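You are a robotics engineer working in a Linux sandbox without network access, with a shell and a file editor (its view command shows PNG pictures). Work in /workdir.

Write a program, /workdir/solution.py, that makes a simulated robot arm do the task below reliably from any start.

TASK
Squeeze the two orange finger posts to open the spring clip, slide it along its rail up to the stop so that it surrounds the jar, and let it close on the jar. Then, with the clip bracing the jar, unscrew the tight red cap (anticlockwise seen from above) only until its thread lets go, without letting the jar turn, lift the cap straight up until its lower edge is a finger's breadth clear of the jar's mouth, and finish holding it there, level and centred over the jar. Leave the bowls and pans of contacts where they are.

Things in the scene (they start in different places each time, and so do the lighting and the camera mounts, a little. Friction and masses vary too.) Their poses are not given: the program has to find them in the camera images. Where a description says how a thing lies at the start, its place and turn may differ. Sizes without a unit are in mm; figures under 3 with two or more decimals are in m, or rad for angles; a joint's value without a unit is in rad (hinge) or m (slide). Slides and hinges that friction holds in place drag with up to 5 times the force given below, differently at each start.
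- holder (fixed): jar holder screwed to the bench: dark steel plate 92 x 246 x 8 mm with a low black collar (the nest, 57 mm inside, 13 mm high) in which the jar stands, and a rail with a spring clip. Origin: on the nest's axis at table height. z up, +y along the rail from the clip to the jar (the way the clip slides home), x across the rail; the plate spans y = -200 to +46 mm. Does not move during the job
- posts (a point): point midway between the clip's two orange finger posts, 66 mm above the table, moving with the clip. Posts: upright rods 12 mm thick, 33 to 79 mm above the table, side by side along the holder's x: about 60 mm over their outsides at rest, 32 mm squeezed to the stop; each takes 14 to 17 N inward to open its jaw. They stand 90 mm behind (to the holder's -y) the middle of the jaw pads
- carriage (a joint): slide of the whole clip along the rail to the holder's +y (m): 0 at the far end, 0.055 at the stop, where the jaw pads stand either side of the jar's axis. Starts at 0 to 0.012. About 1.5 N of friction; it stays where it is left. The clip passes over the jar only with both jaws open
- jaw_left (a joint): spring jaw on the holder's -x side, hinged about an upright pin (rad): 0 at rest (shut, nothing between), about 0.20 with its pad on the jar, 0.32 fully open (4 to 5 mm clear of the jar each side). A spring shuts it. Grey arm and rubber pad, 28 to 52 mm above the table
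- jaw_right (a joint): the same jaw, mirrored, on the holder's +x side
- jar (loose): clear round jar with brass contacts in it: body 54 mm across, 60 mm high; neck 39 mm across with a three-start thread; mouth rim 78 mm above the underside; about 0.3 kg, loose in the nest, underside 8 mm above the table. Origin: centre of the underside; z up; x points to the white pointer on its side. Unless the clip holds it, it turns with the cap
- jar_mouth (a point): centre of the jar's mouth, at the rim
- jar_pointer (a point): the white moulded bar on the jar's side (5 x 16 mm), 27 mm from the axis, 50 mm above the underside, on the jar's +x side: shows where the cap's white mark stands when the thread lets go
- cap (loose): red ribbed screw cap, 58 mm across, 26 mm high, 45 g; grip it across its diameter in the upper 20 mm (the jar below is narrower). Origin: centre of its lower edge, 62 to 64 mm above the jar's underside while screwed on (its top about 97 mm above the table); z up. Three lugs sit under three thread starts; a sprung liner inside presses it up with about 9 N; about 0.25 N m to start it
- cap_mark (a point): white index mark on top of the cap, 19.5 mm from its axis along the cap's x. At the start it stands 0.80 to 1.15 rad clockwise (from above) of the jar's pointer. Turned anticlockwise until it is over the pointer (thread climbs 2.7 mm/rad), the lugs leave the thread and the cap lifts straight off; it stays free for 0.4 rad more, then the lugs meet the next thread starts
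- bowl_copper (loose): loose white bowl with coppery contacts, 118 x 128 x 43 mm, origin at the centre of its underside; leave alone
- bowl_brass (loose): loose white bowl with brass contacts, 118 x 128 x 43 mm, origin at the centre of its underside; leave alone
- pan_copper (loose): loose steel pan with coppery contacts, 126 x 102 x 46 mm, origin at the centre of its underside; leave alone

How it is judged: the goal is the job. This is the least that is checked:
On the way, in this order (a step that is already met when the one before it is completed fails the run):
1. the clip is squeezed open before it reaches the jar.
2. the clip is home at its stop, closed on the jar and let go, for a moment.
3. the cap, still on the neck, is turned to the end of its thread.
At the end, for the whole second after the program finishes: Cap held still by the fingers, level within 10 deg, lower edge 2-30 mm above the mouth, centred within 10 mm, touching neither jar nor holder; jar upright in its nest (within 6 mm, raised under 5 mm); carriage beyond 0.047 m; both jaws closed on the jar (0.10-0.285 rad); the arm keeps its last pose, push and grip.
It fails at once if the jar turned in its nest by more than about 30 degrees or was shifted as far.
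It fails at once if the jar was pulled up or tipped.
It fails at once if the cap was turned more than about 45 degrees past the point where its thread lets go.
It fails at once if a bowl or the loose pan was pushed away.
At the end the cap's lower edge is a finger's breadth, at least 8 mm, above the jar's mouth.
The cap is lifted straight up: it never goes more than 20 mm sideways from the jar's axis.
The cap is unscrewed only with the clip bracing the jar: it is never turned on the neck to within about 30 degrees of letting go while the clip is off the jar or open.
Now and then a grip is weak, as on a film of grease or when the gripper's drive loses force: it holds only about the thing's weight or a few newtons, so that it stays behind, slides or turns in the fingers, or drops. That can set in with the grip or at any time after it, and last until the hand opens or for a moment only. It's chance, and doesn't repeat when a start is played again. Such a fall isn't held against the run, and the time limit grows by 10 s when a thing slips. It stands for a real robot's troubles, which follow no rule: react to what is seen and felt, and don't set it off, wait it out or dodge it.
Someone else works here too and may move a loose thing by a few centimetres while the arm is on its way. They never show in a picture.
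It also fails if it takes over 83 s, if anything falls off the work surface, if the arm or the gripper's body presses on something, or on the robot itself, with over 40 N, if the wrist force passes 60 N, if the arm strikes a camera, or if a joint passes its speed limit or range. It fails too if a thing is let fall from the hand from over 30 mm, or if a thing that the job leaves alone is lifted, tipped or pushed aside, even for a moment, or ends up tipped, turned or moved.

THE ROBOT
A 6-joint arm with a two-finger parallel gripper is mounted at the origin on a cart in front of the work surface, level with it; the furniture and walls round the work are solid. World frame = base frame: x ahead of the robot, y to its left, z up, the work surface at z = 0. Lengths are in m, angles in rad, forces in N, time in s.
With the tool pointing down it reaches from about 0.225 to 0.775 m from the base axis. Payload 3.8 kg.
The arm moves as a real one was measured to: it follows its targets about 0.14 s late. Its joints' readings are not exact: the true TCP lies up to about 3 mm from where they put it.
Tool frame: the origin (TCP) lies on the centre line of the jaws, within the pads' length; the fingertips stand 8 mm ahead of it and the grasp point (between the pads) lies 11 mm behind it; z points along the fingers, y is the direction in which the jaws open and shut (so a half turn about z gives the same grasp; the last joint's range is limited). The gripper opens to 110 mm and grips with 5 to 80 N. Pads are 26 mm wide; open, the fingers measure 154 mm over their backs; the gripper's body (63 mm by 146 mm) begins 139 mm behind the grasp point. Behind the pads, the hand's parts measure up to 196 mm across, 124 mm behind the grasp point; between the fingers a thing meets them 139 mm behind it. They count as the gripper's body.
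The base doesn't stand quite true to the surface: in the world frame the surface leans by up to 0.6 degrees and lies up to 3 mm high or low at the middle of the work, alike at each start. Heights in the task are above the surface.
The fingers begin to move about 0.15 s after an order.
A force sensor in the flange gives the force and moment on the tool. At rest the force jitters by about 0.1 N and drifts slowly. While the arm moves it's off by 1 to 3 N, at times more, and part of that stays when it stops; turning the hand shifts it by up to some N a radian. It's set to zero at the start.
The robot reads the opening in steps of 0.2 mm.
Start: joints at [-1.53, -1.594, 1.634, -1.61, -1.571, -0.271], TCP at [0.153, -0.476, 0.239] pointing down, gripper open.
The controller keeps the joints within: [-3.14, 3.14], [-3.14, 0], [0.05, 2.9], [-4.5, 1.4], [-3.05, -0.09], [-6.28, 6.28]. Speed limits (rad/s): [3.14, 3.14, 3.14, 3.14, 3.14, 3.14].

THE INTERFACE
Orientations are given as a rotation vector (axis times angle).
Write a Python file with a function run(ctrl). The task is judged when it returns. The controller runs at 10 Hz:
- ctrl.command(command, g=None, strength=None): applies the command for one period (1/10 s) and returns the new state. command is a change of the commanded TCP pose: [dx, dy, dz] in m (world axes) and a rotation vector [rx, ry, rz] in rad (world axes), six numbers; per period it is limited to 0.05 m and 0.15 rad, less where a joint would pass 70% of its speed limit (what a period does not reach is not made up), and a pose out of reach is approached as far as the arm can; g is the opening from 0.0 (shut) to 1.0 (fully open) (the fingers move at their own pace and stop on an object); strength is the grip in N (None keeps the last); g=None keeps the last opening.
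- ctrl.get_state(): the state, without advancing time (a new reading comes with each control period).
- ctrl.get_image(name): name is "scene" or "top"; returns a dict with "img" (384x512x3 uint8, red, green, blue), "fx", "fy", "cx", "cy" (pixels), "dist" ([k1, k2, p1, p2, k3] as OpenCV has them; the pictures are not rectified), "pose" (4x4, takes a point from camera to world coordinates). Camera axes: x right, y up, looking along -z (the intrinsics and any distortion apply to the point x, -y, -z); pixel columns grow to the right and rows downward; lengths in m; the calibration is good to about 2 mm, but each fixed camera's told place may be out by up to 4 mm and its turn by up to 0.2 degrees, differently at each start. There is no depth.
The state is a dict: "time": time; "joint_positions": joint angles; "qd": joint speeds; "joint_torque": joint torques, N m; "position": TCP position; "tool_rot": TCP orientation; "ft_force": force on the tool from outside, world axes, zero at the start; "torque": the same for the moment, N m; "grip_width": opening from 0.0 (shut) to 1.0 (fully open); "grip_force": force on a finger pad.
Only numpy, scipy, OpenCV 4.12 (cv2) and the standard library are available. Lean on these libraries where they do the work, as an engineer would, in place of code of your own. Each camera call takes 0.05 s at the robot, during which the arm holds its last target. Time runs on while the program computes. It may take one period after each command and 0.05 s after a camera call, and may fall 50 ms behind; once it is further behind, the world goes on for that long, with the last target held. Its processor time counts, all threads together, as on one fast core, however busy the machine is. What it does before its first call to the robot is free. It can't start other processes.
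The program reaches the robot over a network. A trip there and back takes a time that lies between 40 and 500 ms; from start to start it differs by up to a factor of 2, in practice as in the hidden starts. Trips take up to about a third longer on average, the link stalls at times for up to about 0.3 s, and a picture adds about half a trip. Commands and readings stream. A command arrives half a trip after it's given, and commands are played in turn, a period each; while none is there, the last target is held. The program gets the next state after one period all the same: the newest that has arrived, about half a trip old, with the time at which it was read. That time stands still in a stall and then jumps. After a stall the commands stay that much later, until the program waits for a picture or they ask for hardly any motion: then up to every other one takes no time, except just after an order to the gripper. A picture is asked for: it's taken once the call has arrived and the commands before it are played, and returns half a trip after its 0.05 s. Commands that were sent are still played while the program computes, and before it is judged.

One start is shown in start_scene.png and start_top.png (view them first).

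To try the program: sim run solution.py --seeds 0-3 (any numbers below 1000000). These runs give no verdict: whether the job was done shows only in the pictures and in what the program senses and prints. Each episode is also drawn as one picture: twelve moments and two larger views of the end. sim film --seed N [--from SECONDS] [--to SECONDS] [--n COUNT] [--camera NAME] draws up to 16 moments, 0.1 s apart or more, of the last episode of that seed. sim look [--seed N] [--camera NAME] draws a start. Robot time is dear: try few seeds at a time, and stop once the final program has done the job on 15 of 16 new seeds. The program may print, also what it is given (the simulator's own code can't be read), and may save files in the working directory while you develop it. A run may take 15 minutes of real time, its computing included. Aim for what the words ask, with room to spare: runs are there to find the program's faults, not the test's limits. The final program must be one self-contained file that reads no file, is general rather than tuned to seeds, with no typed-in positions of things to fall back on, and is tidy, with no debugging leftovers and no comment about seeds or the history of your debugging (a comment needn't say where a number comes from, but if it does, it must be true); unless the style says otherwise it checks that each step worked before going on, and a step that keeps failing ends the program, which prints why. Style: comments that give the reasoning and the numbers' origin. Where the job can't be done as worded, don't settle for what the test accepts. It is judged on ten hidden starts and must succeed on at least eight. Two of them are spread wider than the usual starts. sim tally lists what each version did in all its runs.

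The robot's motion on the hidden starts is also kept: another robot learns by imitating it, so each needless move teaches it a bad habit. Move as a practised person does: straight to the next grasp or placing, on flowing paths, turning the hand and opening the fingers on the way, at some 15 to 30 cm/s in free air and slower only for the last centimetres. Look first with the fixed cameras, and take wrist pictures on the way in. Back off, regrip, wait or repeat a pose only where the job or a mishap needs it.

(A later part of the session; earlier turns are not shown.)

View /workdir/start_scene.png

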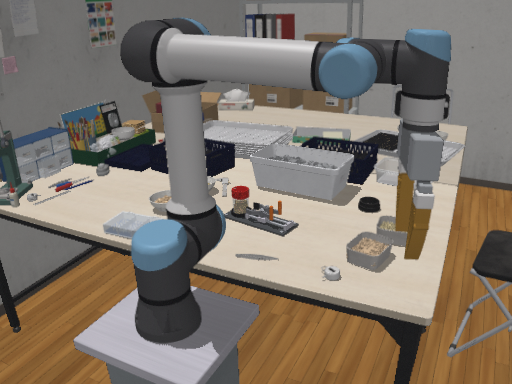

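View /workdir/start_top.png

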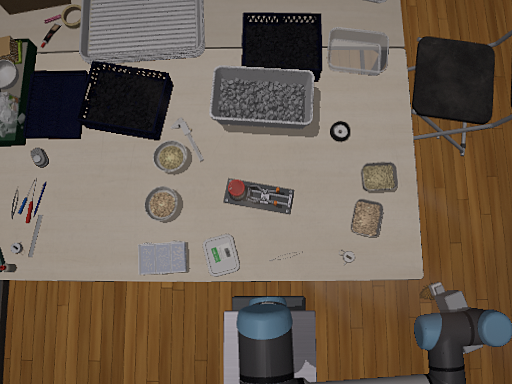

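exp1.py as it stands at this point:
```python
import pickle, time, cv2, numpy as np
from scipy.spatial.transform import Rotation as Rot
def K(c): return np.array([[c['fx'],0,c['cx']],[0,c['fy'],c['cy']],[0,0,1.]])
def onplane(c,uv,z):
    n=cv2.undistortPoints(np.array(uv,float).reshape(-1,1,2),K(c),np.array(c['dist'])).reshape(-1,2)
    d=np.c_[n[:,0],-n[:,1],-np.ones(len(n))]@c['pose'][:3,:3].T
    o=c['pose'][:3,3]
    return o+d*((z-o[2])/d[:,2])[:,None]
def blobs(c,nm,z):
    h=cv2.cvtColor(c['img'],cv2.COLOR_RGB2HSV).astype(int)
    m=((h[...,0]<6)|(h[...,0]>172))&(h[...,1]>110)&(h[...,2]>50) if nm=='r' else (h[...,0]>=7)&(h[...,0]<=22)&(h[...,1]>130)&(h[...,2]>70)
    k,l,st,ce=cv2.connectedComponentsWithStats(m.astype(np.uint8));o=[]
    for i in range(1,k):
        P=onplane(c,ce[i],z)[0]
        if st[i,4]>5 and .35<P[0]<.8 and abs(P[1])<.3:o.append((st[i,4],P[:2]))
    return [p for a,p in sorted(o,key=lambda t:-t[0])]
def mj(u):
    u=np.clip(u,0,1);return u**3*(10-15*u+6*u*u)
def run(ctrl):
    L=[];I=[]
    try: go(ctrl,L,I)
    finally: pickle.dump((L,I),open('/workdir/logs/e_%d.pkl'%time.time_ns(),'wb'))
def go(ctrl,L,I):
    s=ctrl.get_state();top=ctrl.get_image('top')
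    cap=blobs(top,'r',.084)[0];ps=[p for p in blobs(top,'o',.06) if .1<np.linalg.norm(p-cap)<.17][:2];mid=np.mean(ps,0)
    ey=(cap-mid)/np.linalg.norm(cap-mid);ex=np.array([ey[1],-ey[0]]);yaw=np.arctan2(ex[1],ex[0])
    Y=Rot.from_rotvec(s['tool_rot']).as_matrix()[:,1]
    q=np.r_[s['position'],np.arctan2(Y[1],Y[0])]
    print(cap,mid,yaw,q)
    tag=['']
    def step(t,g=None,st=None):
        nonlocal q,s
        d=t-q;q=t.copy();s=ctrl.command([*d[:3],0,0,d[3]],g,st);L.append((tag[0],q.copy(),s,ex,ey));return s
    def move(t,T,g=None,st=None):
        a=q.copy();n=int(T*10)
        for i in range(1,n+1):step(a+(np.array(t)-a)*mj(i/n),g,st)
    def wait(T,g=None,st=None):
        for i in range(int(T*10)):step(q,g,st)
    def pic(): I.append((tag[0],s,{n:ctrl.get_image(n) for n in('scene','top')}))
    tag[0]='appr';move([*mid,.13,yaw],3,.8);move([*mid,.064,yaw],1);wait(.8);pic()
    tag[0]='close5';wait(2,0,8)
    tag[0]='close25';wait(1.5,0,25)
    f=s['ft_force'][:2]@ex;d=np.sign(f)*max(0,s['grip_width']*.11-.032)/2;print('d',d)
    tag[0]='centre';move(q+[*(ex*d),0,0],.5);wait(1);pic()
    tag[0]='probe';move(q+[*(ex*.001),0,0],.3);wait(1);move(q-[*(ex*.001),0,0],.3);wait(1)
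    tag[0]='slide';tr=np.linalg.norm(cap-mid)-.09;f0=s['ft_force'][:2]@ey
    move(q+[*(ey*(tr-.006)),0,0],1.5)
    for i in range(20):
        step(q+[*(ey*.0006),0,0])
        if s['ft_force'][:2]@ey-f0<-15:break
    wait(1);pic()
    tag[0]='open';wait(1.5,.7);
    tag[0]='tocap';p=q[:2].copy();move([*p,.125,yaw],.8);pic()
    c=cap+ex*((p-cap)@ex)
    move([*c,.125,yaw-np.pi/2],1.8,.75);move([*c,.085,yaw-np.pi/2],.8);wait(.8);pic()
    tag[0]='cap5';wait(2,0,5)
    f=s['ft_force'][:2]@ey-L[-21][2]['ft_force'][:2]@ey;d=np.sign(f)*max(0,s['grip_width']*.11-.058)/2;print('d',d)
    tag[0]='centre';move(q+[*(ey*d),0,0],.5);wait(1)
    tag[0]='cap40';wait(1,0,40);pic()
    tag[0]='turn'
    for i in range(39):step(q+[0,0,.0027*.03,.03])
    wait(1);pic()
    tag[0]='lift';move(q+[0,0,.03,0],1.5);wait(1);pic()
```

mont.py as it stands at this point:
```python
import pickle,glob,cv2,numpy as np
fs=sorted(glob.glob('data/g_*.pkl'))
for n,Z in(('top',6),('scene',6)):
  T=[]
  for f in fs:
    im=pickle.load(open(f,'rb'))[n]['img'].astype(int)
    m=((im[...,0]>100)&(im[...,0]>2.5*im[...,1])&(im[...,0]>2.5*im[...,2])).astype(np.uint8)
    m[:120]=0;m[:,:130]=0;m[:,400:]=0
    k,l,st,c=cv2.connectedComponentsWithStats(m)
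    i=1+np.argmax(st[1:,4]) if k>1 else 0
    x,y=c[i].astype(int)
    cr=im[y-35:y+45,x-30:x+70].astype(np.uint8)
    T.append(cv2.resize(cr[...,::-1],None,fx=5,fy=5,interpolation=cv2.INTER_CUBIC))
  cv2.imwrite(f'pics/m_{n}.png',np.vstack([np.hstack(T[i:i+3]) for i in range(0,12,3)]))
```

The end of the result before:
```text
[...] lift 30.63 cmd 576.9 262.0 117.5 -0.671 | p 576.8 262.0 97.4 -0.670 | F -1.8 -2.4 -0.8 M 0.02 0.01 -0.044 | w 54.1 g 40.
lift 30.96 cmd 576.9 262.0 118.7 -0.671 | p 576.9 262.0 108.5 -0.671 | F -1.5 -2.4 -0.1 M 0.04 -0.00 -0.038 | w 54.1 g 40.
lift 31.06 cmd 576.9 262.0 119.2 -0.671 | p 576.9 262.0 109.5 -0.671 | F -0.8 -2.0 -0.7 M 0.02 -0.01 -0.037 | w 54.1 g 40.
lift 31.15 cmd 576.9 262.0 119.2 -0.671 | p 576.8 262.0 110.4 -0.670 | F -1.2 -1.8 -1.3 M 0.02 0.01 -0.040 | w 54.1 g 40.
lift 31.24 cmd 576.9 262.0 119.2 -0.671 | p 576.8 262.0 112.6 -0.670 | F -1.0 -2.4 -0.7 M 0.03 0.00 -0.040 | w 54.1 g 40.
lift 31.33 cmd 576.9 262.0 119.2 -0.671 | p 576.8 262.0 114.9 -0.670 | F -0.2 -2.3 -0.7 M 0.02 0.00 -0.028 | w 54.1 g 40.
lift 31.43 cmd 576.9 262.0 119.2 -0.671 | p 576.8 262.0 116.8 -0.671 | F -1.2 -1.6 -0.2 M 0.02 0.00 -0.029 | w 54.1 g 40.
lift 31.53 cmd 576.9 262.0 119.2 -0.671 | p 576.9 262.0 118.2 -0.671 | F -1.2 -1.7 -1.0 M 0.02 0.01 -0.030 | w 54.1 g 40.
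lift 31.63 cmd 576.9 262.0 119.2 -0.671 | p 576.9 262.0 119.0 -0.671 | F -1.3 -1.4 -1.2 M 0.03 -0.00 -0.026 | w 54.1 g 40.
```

```bash
cd /workdir; cat > solution.py <<'E'
"""Brace a jar with its spring clip, unscrew the cap and hold it above the mouth.

The fixed cameras place the holder to about 5 mm. That is enough to get the
fingers round things; the last millimetres, the rail's stop and the end of the
thread are felt. Readings come up to about a second after the order they answer,
so every correction is worked out from the pose in the same reading, and every
search lets the target lead that pose by a bounded amount only.

Units: m, rad, N, s. "Measured" numbers come from trial runs on this robot, the
sizes from the task's description.
"""
from itertools import combinations

import cv2
import numpy as np
from scipy.interpolate import BPoly
from scipy.ndimage import gaussian_filter1d
from scipy.optimize import least_squares
from scipy.spatial.transform import Rotation

PERIOD = 0.1
FULL_OPENING = 0.110
FLANGE_LEVER = 0.33       # flange to pads, measured as moment over side force
FORCE_LIMIT = 45.0        # give up well short of the wrist's 60 N
PATIENCE = 25             # periods to wait for an answer: worst trip, stall and fingers
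TRIES = 4

# The clip.
POSTS_SEEN_Z = 0.060      # middle of a post (33 to 79 mm), a little toward its lit top
POSTS_TCP_Z = 0.066       # fingertips at 58 mm, above the jaw arms (52 mm)
POSTS_HOME = 0.093        # posts to jar axis when home: 90 mm, plus 3 mm measured swing
POSTS_GRIP = 26.0         # half as much again as the springs' 17 N
POSTS_SQUEEZED = 0.027    # measured reading at the 32 mm stop (the pads give)
POSTS_STIFFNESS = 17e3    # measured side force per metre of read TCP offset
STOP_FORCE = 10.0         # more than the rail can drag (5 x 1.5 N)

# The cap.
CAP_RADIUS = 0.029
CAP_SEEN_Z = 0.084        # middle of the cap (71 to 97 mm)
CAP_TCP_Z = 0.086         # fingertips at 78 mm: the cap's upper 19 mm
CAP_TOUCH = 0.0563        # measured reading when both pads just touch the cap
CAP_GRIP = 40.0           # 0.25 N m needs 4.3 N of friction a pad: a wide margin
CAP_STIFFNESS = 7e3       # measured, as for the posts
THREAD_LEAD = 0.0027      # climb per radian
LONGEST_TURN = 1.30       # latest release (1.15) plus the 0.15 it takes to feel it
RELEASE_PUSH = 2.0        # the liner's push on release measures 3 to 4 N
CAP_RISE = 0.033          # lower edge from 15 mm below the mouth to 18 mm above it

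WIDE = 0.084              # 12 to 13 mm clear of the posts or the cap on each side


class Failure(Exception):
    """A step cannot be completed; the message says why."""


def unit(angle):
    return np.array([np.cos(angle), np.sin(angle)])


def ease(u):
    """Rise smoothly from 0 to 1 as u does."""
    u = np.clip(u, 0.0, 1.0)
    return u * u * (3 - 2 * u)


def nearest_grasp(angle, near):
    """The jaw direction closest to `near`; a half turn gives the same grasp."""
    return near + (angle - near + np.pi / 2) % np.pi - np.pi / 2


# ---------------------------------------------------------------- seeing

class Picture:
    """One calibrated picture."""

    FLIP = np.array([1.0, -1.0, -1.0])    # this camera's axes <-> OpenCV's

    def __init__(self, shot):
        self.matrix = np.array([[shot["fx"], 0, shot["cx"]],
                                [0, shot["fy"], shot["cy"]], [0, 0, 1.0]])
        self.dist = np.asarray(shot["dist"], float)
        pose = np.asarray(shot["pose"], float)
        self.axes, self.origin = pose[:3, :3], pose[:3, 3]
        hue, sat, val = cv2.split(cv2.cvtColor(shot["img"], cv2.COLOR_RGB2HSV))
        # Measured over varied lighting: cap hue 0 to 2, posts 10 to 18, both with
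        # a saturation of 135 and more.
        self.red = ((hue < 6) | (hue > 172)) & (sat > 100) & (val > 35)
        self.orange = (hue >= 7) & (hue <= 24) & (sat > 120) & (val > 60)

    def pixel(self, point):
        local = (np.asarray(point) - self.origin) @ self.axes * self.FLIP
        return cv2.projectPoints(local[None], np.zeros(3), np.zeros(3),
                                 self.matrix, self.dist)[0].ravel()

    def on_level(self, pixel, z):
        """Where a pixel's ray meets height z, as x and y."""
        x, y = cv2.undistortPoints(np.array([[pixel]], float), self.matrix, self.dist).ravel()
        ray = self.axes @ (np.array([x, y, 1.0]) * self.FLIP)
        return (self.origin + ray * (z - self.origin[2]) / ray[2])[:2]

    def pixel_size(self, point):
        return -((np.asarray(point) - self.origin) @ self.axes)[2] / self.matrix[0, 0]

    @staticmethod
    def blobs(mask, least):
        """(centroid, width, height, area) of each patch of at least `least` pixels."""
        _, _, stats, centres = cv2.connectedComponentsWithStats(mask.astype(np.uint8))
        return [(c, *s[2:]) for c, s in zip(centres[1:], stats[1:]) if s[4] >= least]


def find_cap_and_posts(top):
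    """The cap's centre and the posts' midpoint in the top picture, or None.

    The bench has other red and orange things on it, so the three are found
    together: a cap-sized disc with two small spots squarely behind it.
    """
    spots = [top.on_level(c, POSTS_SEEN_Z)
             for c, w, h, _ in top.blobs(top.orange, 4) if max(w, h) <= 9]
    found = []
    for centre, w, h, area in top.blobs(top.red, 100):
        cap = top.on_level(centre, CAP_SEEN_Z)
        across = 2 * CAP_RADIUS / top.pixel_size([*cap, CAP_SEEN_Z])
        if not (0.7 < area / (np.pi * across ** 2 / 4) < 1.5 and max(w, h) < 1.4 * across):
            continue
        # 90 mm (clip home) to 145 mm (far end) from the cap, with room for error.
        near = [s for s in spots if 0.080 < np.linalg.norm(s - cap) < 0.160]
        for a, b in combinations(near, 2):
            skew = abs(np.linalg.norm(a - cap) - np.linalg.norm(b - cap))
            # The posts' axes are 48 mm apart at rest and 30 mm on the jar.
            if 0.022 < np.linalg.norm(a - b) < 0.056 and skew < 0.010:
                found.append((skew, cap, (a + b) / 2))
    return min(found, key=lambda f: f[0])[1:] if found else None


def refine_cap(top, scene, cap):
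    """Average the two cameras' independent errors, if both see the whole cap."""
    guess = np.array([*cap, CAP_SEEN_Z])
    across = 2 * CAP_RADIUS / scene.pixel_size(guess)
    seen = [c for c, w, h, area in scene.blobs(scene.red, 60)
            if np.linalg.norm(c - scene.pixel(guess)) < 7
            and abs(w - across) < 1.5 and area > 0.7 * w * h]
    if not seen:
        return cap
    views = [(top, top.pixel(guess)), (scene, seen[0])]

    def misfit(point):
        # A ray is good to about 3.5 mm out here, the bench's height to about 2 mm.
        rays = [(p.pixel(point) - uv) * p.pixel_size(point) / 0.0035 for p, uv in views]
        return np.r_[np.concatenate(rays), (point[2] - CAP_SEEN_Z) / 0.002]

    return least_squares(misfit, guess, x_scale=1e-3).x[:2]


def cap_edge_height(scene, axis):
    """Apparent height of the cap's lower edge, or None; only its changes count.

    The fingers hide parts of the cap but not the bottom of its outline.
    """
    base = np.array([*axis, CAP_SEEN_Z])
    col, row = scene.pixel(base)
    rows_per_m = (row - scene.pixel(base + [0, 0, CAP_RISE])[1]) / CAP_RISE
    # The cap is about 18 pixels wide and rises about 10.
    first, left = max(int(row) - 26, 0), max(int(col) - 13, 0)
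    red = scene.red[first:int(row) + 14, left:int(col) + 14]
    red = cv2.morphologyEx(red.astype(np.uint8), cv2.MORPH_OPEN, np.ones((2, 1), np.uint8))
    bottoms = [np.flatnonzero(column)[-1] for column in red.T if column.any()]
    if len(bottoms) < 10:
        return None
    return (row - first - np.mean(sorted(bottoms)[-9:])) / rows_per_m


# ---------------------------------------------------------------- moving

class Arm:
    """The arm with its tool pointing down; `yaw` is the direction the jaws move in."""

    def __init__(self, ctrl):
        self.ctrl = ctrl
        self.state = ctrl.get_state()
        self.target = self.position.copy()
        self.target_yaw = 0.0
        self.target_yaw = self.yaw
        self.moment_zero = np.zeros(3)

    @property
    def position(self):
        return np.asarray(self.state["position"], float)

    @property
    def yaw(self):
        jaws = Rotation.from_rotvec(self.state["tool_rot"]).apply([0, 1, 0])
        return nearest_grasp(np.arctan2(jaws[1], jaws[0]), self.target_yaw)

    @property
    def width(self):
        return self.state["grip_width"] * FULL_OPENING

    @property
    def grip(self):
        return self.state["grip_force"]

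    @property
    def up_force(self):
        return self.state["ft_force"][2]

    @property
    def side_force(self):
        """Level force on the pads, from the moments: ten times steadier than read directly."""
        mx, my, _ = np.asarray(self.state["torque"]) - self.moment_zero
        return np.array([-my, mx]) / FLANGE_LEVER

    def zero_side_force(self):
        self.moment_zero = np.array(self.state["torque"], float)

    def look(self, camera):
        return Picture(self.ctrl.get_image(camera))

    def step(self, xy=(0.0, 0.0), z=0.0, yaw=0.0, width=None, grip=None):
        """Move the target by so much, for one period."""
        self.target = self.target + [*xy, z]
        self.target_yaw += yaw
        opening = None if width is None else width / FULL_OPENING
        self.state = self.ctrl.command([*xy, z, 0.0, 0.0, yaw], opening, grip)
        if np.linalg.norm(self.state["ft_force"]) > FORCE_LIMIT:
            self.ctrl.command([*(self.position - self.target), 0.0, 0.0, 0.0])
            raise Failure("the hand ran into something")

    def wait_for(self, condition, **order):
        """Hold still until a reading meets the condition; say whether one did."""
        for _ in range(PATIENCE):
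            self.step(**order)
            if condition():
                return True
        return False

    def open(self):
        """Open the fingers and wait until they are seen to let go."""
        self.wait_for(lambda: self.width > WIDE - 0.015, width=WIDE)

    def relief(self, stiffness):
        """The level step to where the side force would vanish, 1 mm at most."""
        goal = self.position[:2] + self.side_force / stiffness
        return np.clip(goal - self.target[:2], -0.001, 0.001)

    def glide(self, points, yaw=None, width=None, speed=0.30):
        """Follow the Bezier curve from here through the control points, slowing at its end."""
        curve = BPoly(np.array([self.target, *points])[:, None, :], [0, 1])(np.linspace(0, 1, 200))
        along = np.r_[0, np.cumsum(np.linalg.norm(np.diff(curve, axis=0), axis=1))]
        middle = (along[1:] + along[:-1]) / 2
        # Speed up at 0.8 m/s2 and brake at 0.35: 8 cm/s a centimetre from the goal.
        pace = np.minimum(speed, np.sqrt(np.minimum(1.6 * middle, 0.7 * (along[-1] - middle))))
        times = np.r_[0, np.cumsum(np.diff(along) / np.maximum(pace, 1e-3))]
        start_yaw = self.target_yaw
        turn = 0.0 if yaw is None else yaw - start_yaw
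        # An eased turn peaks at 1.5 times its mean; keep that under the 0.15 rad a period.
        count = int(np.ceil(max(times[-1] / PERIOD, 1.5 * abs(turn) / 0.135, 2)))
        shares = np.arange(1, count + 1) / count
        path = np.column_stack([np.interp(shares * times[-1], times, c) for c in curve.T])
        for share, point in zip(shares, path):
            move = point - self.target
            self.step(move[:2], move[2], start_yaw + turn * ease(share) - self.target_yaw, width)


# ---------------------------------------------------------------- the clip

def squeeze_posts(arm, across):
    """Squeeze both jaws fully open, centring the hand on the clip by feel."""
    calm = 0
    for _ in range(2 * PATIENCE):
        shift = 0.0
        if arm.grip > 0.8 * POSTS_GRIP:
            force = arm.side_force @ across
            offset = force / POSTS_STIFFNESS
            spare = arm.width - POSTS_SQUEEZED
            if abs(force) > 12.0:
                # One post is on its stop: the width left over is twice the offset.
                offset += np.sign(force) * max(spare, 0.0) / 2
            shift = np.clip((arm.position - arm.target)[:2] @ across + offset, -0.003, 0.003)
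            calm = calm + 1 if abs(force) < 12.0 and posts_held(arm) else 0
            if calm == 2:
                return True
        elif arm.width < WIDE - 0.015:
            calm -= 1
        else:
            arm.zero_side_force()
        if calm < -8 or arm.width < POSTS_SQUEEZED / 2:
            break    # no force 0.8 s after the fingers closed, or nothing between them
        arm.step(across * shift, width=0.0, grip=POSTS_GRIP)
    return False


def posts_held(arm):
    """Both posts are between the pads, within 2 mm each of their stops."""
    return -0.005 < arm.width - POSTS_SQUEEZED < 0.004


def slide_home(arm, along, across, travel):
    """Push the open clip along the rail; True once it is felt against the stop."""
    start = arm.target[:2] @ along
    # Aiming 2 mm past the stop presses on it with about 12 N (measured 5.5 N/mm).
    stroke = max(travel, 0.0) + 0.002
    count = 4 + int(stroke / 0.006)
    for i in range(1, count + 2 * PATIENCE):
        ordered = arm.target[:2] @ along - start
        reached = arm.position[:2] @ along - start
        if not posts_held(arm) or reached > travel + 0.010:
            return False
        if -arm.side_force @ along > STOP_FORCE and reached > travel - 0.006:
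            return True
        if i <= count:
            push = stroke * ease(i / count) - ordered
        else:
            push = np.clip(reached + 0.003 - ordered, 0.0, 0.001)
        arm.step(along * push + across * (arm.relief(POSTS_STIFFNESS) @ across))
    return False


def brace_jar(arm):
    """Close the clip on the jar; return the jar's axis and the rail's direction."""
    top, scene = arm.look("top"), arm.look("scene")
    for _ in range(TRIES):
        found = find_cap_and_posts(top)
        if found:
            break
        top = arm.look("top")
    else:
        raise Failure("the cap and the clip's posts are not to be seen")
    cap, posts = found
    along = (cap - posts) / np.linalg.norm(cap - posts)
    across = np.array([along[1], -along[0]])
    yaw = nearest_grasp(np.arctan2(across[1], across[0]), arm.target_yaw)
    axis = refine_cap(top, scene, cap)
    came_from = arm.target[:2]

    for _ in range(TRIES):
        behind = (cap - posts) @ along
        grasp = axis - along * behind
        # The curve is within 5 mm of the upright before the tips pass the posts' tops.
        arm.glide([[*grasp, 0.19], [*grasp, 0.14], [*grasp, POSTS_TCP_Z]], yaw, WIDE)
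        squeezed = squeeze_posts(arm, across)
        if not squeezed and arm.width > POSTS_SQUEEZED:
            print("the posts did not give: gripping again")
            arm.open()
            squeezed = squeeze_posts(arm, across)
        if squeezed and slide_home(arm, along, across, behind - POSTS_HOME):
            # The hand now stands on the rail's centre line, which runs through the jar.
            return axis + across * ((arm.target[:2] - axis) @ across), along

        print("lost the clip: looking where it stands")
        arm.open()
        # 16 cm back the way it came, the wrist no longer hides the posts from above.
        here = arm.target[:2]
        aside = grasp + 0.16 * (came_from - grasp) / np.linalg.norm(came_from - grasp)
        arm.glide([[*here, 0.14], [*here, 0.16], [*aside, 0.16]])
        found = find_cap_and_posts(arm.look("top"))
        if not found:
            raise Failure("the clip slipped and its posts cannot be found again")
        cap, posts = found
    raise Failure("the clip could not be brought to its stop")


def move_to_cap(arm, axis, along):
    """Let the clip close on the jar and arc over to the cap."""
    # Ease the jaws onto the jar, and give the fingers their 0.15 s to clear the posts.
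    for width in (0.036, 0.046, WIDE, WIDE, WIDE):
        arm.step(width=width)
    # Winding up a quarter turn clockwise sets the jaws along the rail, the one
    # direction in which the jar's place has not been felt yet.
    yaw = nearest_grasp(np.arctan2(along[1], along[0]), arm.target_yaw - np.pi / 2)
    arm.glide([[*arm.target[:2], 0.145], [*axis, 0.155], [*axis, CAP_TCP_Z]], yaw)


# ---------------------------------------------------------------- the cap

def cap_held(arm):
    return abs(arm.width - CAP_TOUCH) < 0.006 and arm.grip > CAP_GRIP / 2


def grip_cap(arm):
    """Close on the cap gently, centring on it, then order the full grip.

    A few newtons at the cap tilt the jar, so force says little about the offset.
    The opening at which the first pad touches tells it.
    """
    jaws = unit(arm.target_yaw)
    width, offset = CAP_TOUCH + 0.016, None
    for _ in range(PATIENCE + 10):
        force = arm.side_force @ jaws
        if arm.width > WIDE - 0.002:
            arm.zero_side_force()
        elif offset is None and abs(force) > 0.6:
            offset = np.sign(force) * max(arm.width - CAP_TOUCH + 0.001, 0.0) / 2
        shift = 0.0 if offset is None else np.clip(offset, -0.002, 0.002)
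        if offset is not None:
            offset -= shift
        if arm.width < CAP_TOUCH + 0.001 and not offset:
            break
        width = max(width - 0.002, 0.0)
        arm.step(jaws * shift, width=width, grip=5.0)
    arm.step(width=0.0, grip=CAP_GRIP)


def unscrew(arm, most):
    """Turn anticlockwise by `most` at most; True if the thread was felt to let go.

    As the lugs leave the thread, the liner pushes the cap up against the hand.
    """
    start = arm.target_yaw
    angles, forces = [-1.0], [arm.up_force]
    goal, felt, rate, stamp = most, False, 0.0, None
    for _ in range(6 * PATIENCE):
        turned, ordered = arm.yaw - start, arm.target_yaw - start
        if not cap_held(arm):
            return False
        if arm.state["time"] != stamp:
            stamp = arm.state["time"]
            angles.append(turned)
            forces.append(arm.up_force)
        # The push builds up over 0.1 rad: compare with the stretch before that.
        before = [f for a, f in zip(angles, forces) if a < max(turned - 0.12, 0.01)][-8:]
        if not felt and turned > 0.02 and min(forces[-2:]) - np.median(before) > RELEASE_PUSH:
            # 0.08 rad more is clear of the thread's end and far from the next start.
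            felt, goal = True, max(ordered, turned + 0.08)
        if (felt and ordered > goal - 1e-3) or turned > goal - 0.003:
            break
        # Leading the reading by 0.2 rad at most keeps the stop inside the free 0.4 rad.
        rate = np.clip(min(goal, turned + 0.2) - ordered, 0.0, min(rate + 0.02, 0.05))
        arm.step(arm.relief(CAP_STIFFNESS), THREAD_LEAD * rate, rate)
    return felt


def comes_free(arm):
    """Start lifting; if the thread still holds, go back before the jar follows."""
    start = arm.target[2]
    for _ in range(PATIENCE):
        risen, ordered = arm.position[2] - start, arm.target[2] - start
        if arm.up_force < arm.up_zero - 4.0:
            arm.step(z=-ordered)
            arm.wait_for(lambda: arm.position[2] < start + 0.0005)
            return False
        if risen > 0.003:
            return True
        arm.step(arm.relief(CAP_STIFFNESS), np.clip(max(risen, 0.0) + 0.004 - ordered, 0.0, 0.0012))
    return False


def remove_cap(arm, axis):
    """Unscrew the cap and hold it above the mouth, gripping again after a slip."""
    reference = None
    loosened = False      # the cap may be off its thread already
    for attempt in range(TRIES + 1):
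        if attempt:
            # Set the cap back on the neck, if it is still in the hand, before opening.
            if arm.width < CAP_TOUCH - 0.006:
                arm.open()
            if arm.target[2] > seat + 0.001:
                arm.glide([[*arm.target[:2], seat]], speed=0.08)
            arm.open()
        arm.up_zero = arm.up_force
        grip_cap(arm)
        # The picture is taken while the grip builds up.
        edge = cap_edge_height(arm.look("scene"), axis)
        if attempt == 0:
            reference = edge
        seat = arm.target[2]
        if not arm.wait_for(lambda: cap_held(arm)):
            print("no firm grip on the cap: gripping again")
            continue
        measured = reference is not None and edge is not None
        goal = seat + CAP_RISE - (edge - reference if measured else seat - CAP_TCP_Z)

        if not (loosened and comes_free(arm)):
            loosened = True
            felt = unscrew(arm, LONGEST_TURN)
            seat = arm.target[2]
            if not felt:
                print("the cap turned in the fingers: gripping again")
                continue
            if not comes_free(arm):
                print("the thread still holds")
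                continue
        arm.glide([[*arm.target[:2], goal]], speed=0.08)
        arm.wait_for(lambda: arm.position[2] > goal - 0.002)
        edge = cap_edge_height(arm.look("scene"), axis)
        arm.step()
        short = 0.0 if reference is None or edge is None else CAP_RISE - (edge - reference)
        print("short", short, reference, edge)
        if cap_held(arm) and abs(short) < 0.006:
            return
        print("the cap slipped on the way up: gripping again")
    raise Failure("the cap could not be unscrewed and held")


def run(ctrl):
    arm = Arm(ctrl)
    try:
        axis, along = brace_jar(arm)
        move_to_cap(arm, axis, along)
        remove_cap(arm, axis)
        print("done: the cap is held above the jar")
    except Failure as failure:
        print("stopped:", failure)
E
cat > dev.py <<'E'
import pickle,time,sys,numpy as np
ns={}
exec(compile(open('/workdir/solution.py').read(),'solution','exec'),ns)
class P:
    def __init__(s,c): s.c=c;s.L=[];s.I=[];s.e=(np.array([1.,0]),np.array([0,1.]))
    def get_state(s): return s.c.get_state()
    def who(s):
        f=sys._getframe(2);tag=None;arm=None
        while f:
            n=f.f_code.co_name
            if f.f_code.co_filename=='solution':
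                if tag is None and n not in('step','wait_for','look'):tag=n[:8]
                if 'arm' in f.f_locals:arm=f.f_locals['arm']
                if n=='brace_jar' and 'across' in f.f_locals:s.e=(f.f_locals['across'],f.f_locals['along'])
            f=f.f_back
        return tag,arm
    def command(s,c,g=None,strength=None):
        r=s.c.command(c,g,strength);tag,a=s.who();s.L.append((tag,np.r_[a.target,a.target_yaw],r,*s.e));return r
    def get_image(s,n):
        r=s.c.get_image(n);s.I.append((s.who()[0],s.c.get_state(),{n:r}));return r
def run(ctrl):
    p=P(ctrl)
    try: ns['run'](p)
    finally:
        n=time.time_ns();print('log',n);pickle.dump((p.L,p.I),open('/workdir/logs/e_%d.pkl'%n,'wb'))
E
python3 - <<'E'
import pickle,glob,numpy as np,solution as S,time
for f in sorted(glob.glob('data/g_*.pkl')):
    d=pickle.load(open(f,'rb'));t0=time.time();t,s=S.Picture(d['top']),S.Picture(d['scene'])
    c,p=S.find_cap_and_posts(t);a=S.refine_cap(t,s,c)
    print((c*1e3).round(1),round(np.linalg.norm(c-p)*1e3,1),((a-c)*1e3).round(1),S.cap_edge_height(s,a),time.time()-t0)
E
sim run dev.py --seeds 0-3
```

```text
[579.9 199.1] 139.8 [ 1.3 -2.5] -0.02675373184444986 0.01447606086730957
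[617.7  83.4] 133.3 [-0. -1.] -0.026995344972042975 0.007689714431762695
[632.7  78.7] 139.6 [-1.7  1.7] -0.0284158732345912 0.005616188049316406
[607.1  -3.5] 139.8 [-1.2  2.1] -0.026360156918054784 0.00709223747253418
[526.1  80.2] 138.7 [-0.4  0.7] -0.02621223996143557 0.006670713424682617
[612.1  92.4] 138.8 [-0.5  0.5] -0.02687335400638425 0.00662994384765625
[565.1  67.8] 145.4 [-0.2  1.6] -0.024256504827952583 0.00753021240234375
[597.9 122.2] 141.3 [-1.2 -0. ] -0.029777334528273736 0.0059680938720703125
[505.6  10. ] 143.7 [-1.2  2.3] -0.027427489601452765 0.0064847469329833984
[506.2  51.9] 142.6 [0.5 0.6] -0.023919311651835043 0.006044626235961914
[672.5 -61.4] 137.2 [ 0.9 -0.3] -0.02200821893348334 0.006244182586669922
[654.4 -18.6] 135.9 [-1.1  0.3] -0.02873970433314261 0.006181955337524414
seed 0: ran (20.55 s)
  peaks (forces smoothed over 0.04 s; joint_speed as a share of its limit): {'wrist_N': 29.12, 'joint_speed': 0.47}
  printed:
    short 0.0004013532577817197 -0.02553699829356541 0.007061648448652872
    done: the cap is held above the jar
    log 1799223689896901017
seed 1: ran (21.42 s)
  peaks (forces smoothed over 0.04 s; joint_speed as a share of its limit): {'wrist_N': 25.97, 'joint_speed': 0.47}
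  printed:
    short -0.00012576118532205138 -0.0277729941741921 0.005352767011129954
    done: the cap is held above the jar
    log 1799223692931561283
seed 2: ran (24.57 s)
  peaks (forces smoothed over 0.04 s; joint_speed as a share of its limit): {'wrist_N': 28.37, 'joint_speed': 0.47}
  printed:
    lost the clip: looking where it stands
    short 0.0003798335880828077 -0.026922263898531126 0.005697902513386069
    done: the cap is held above the jar
    log 1799223696471059742
seed 3: ran (23.72 s)
  peaks (forces smoothed over 0.04 s; joint_speed as a share of its limit): {'wrist_N': 29.0, 'joint_speed': 0.48}
  printed:
    lost the clip: looking where it stands
    short 0.0002621762062456484 -0.025171400137112897 0.007566423656641456
    done: the cap is held above the jar
    log 1799223695361414772
seed 0 drawn, picture: /workdir/pics/film_18_0.png
seed 1 drawn, picture: /workdir/pics/film_18_1.png
seed 2 drawn, picture: /workdir/pics/film_18_2.png
seed 3 drawn, picture: /workdir/pics/film_18_3.png
4 run
```

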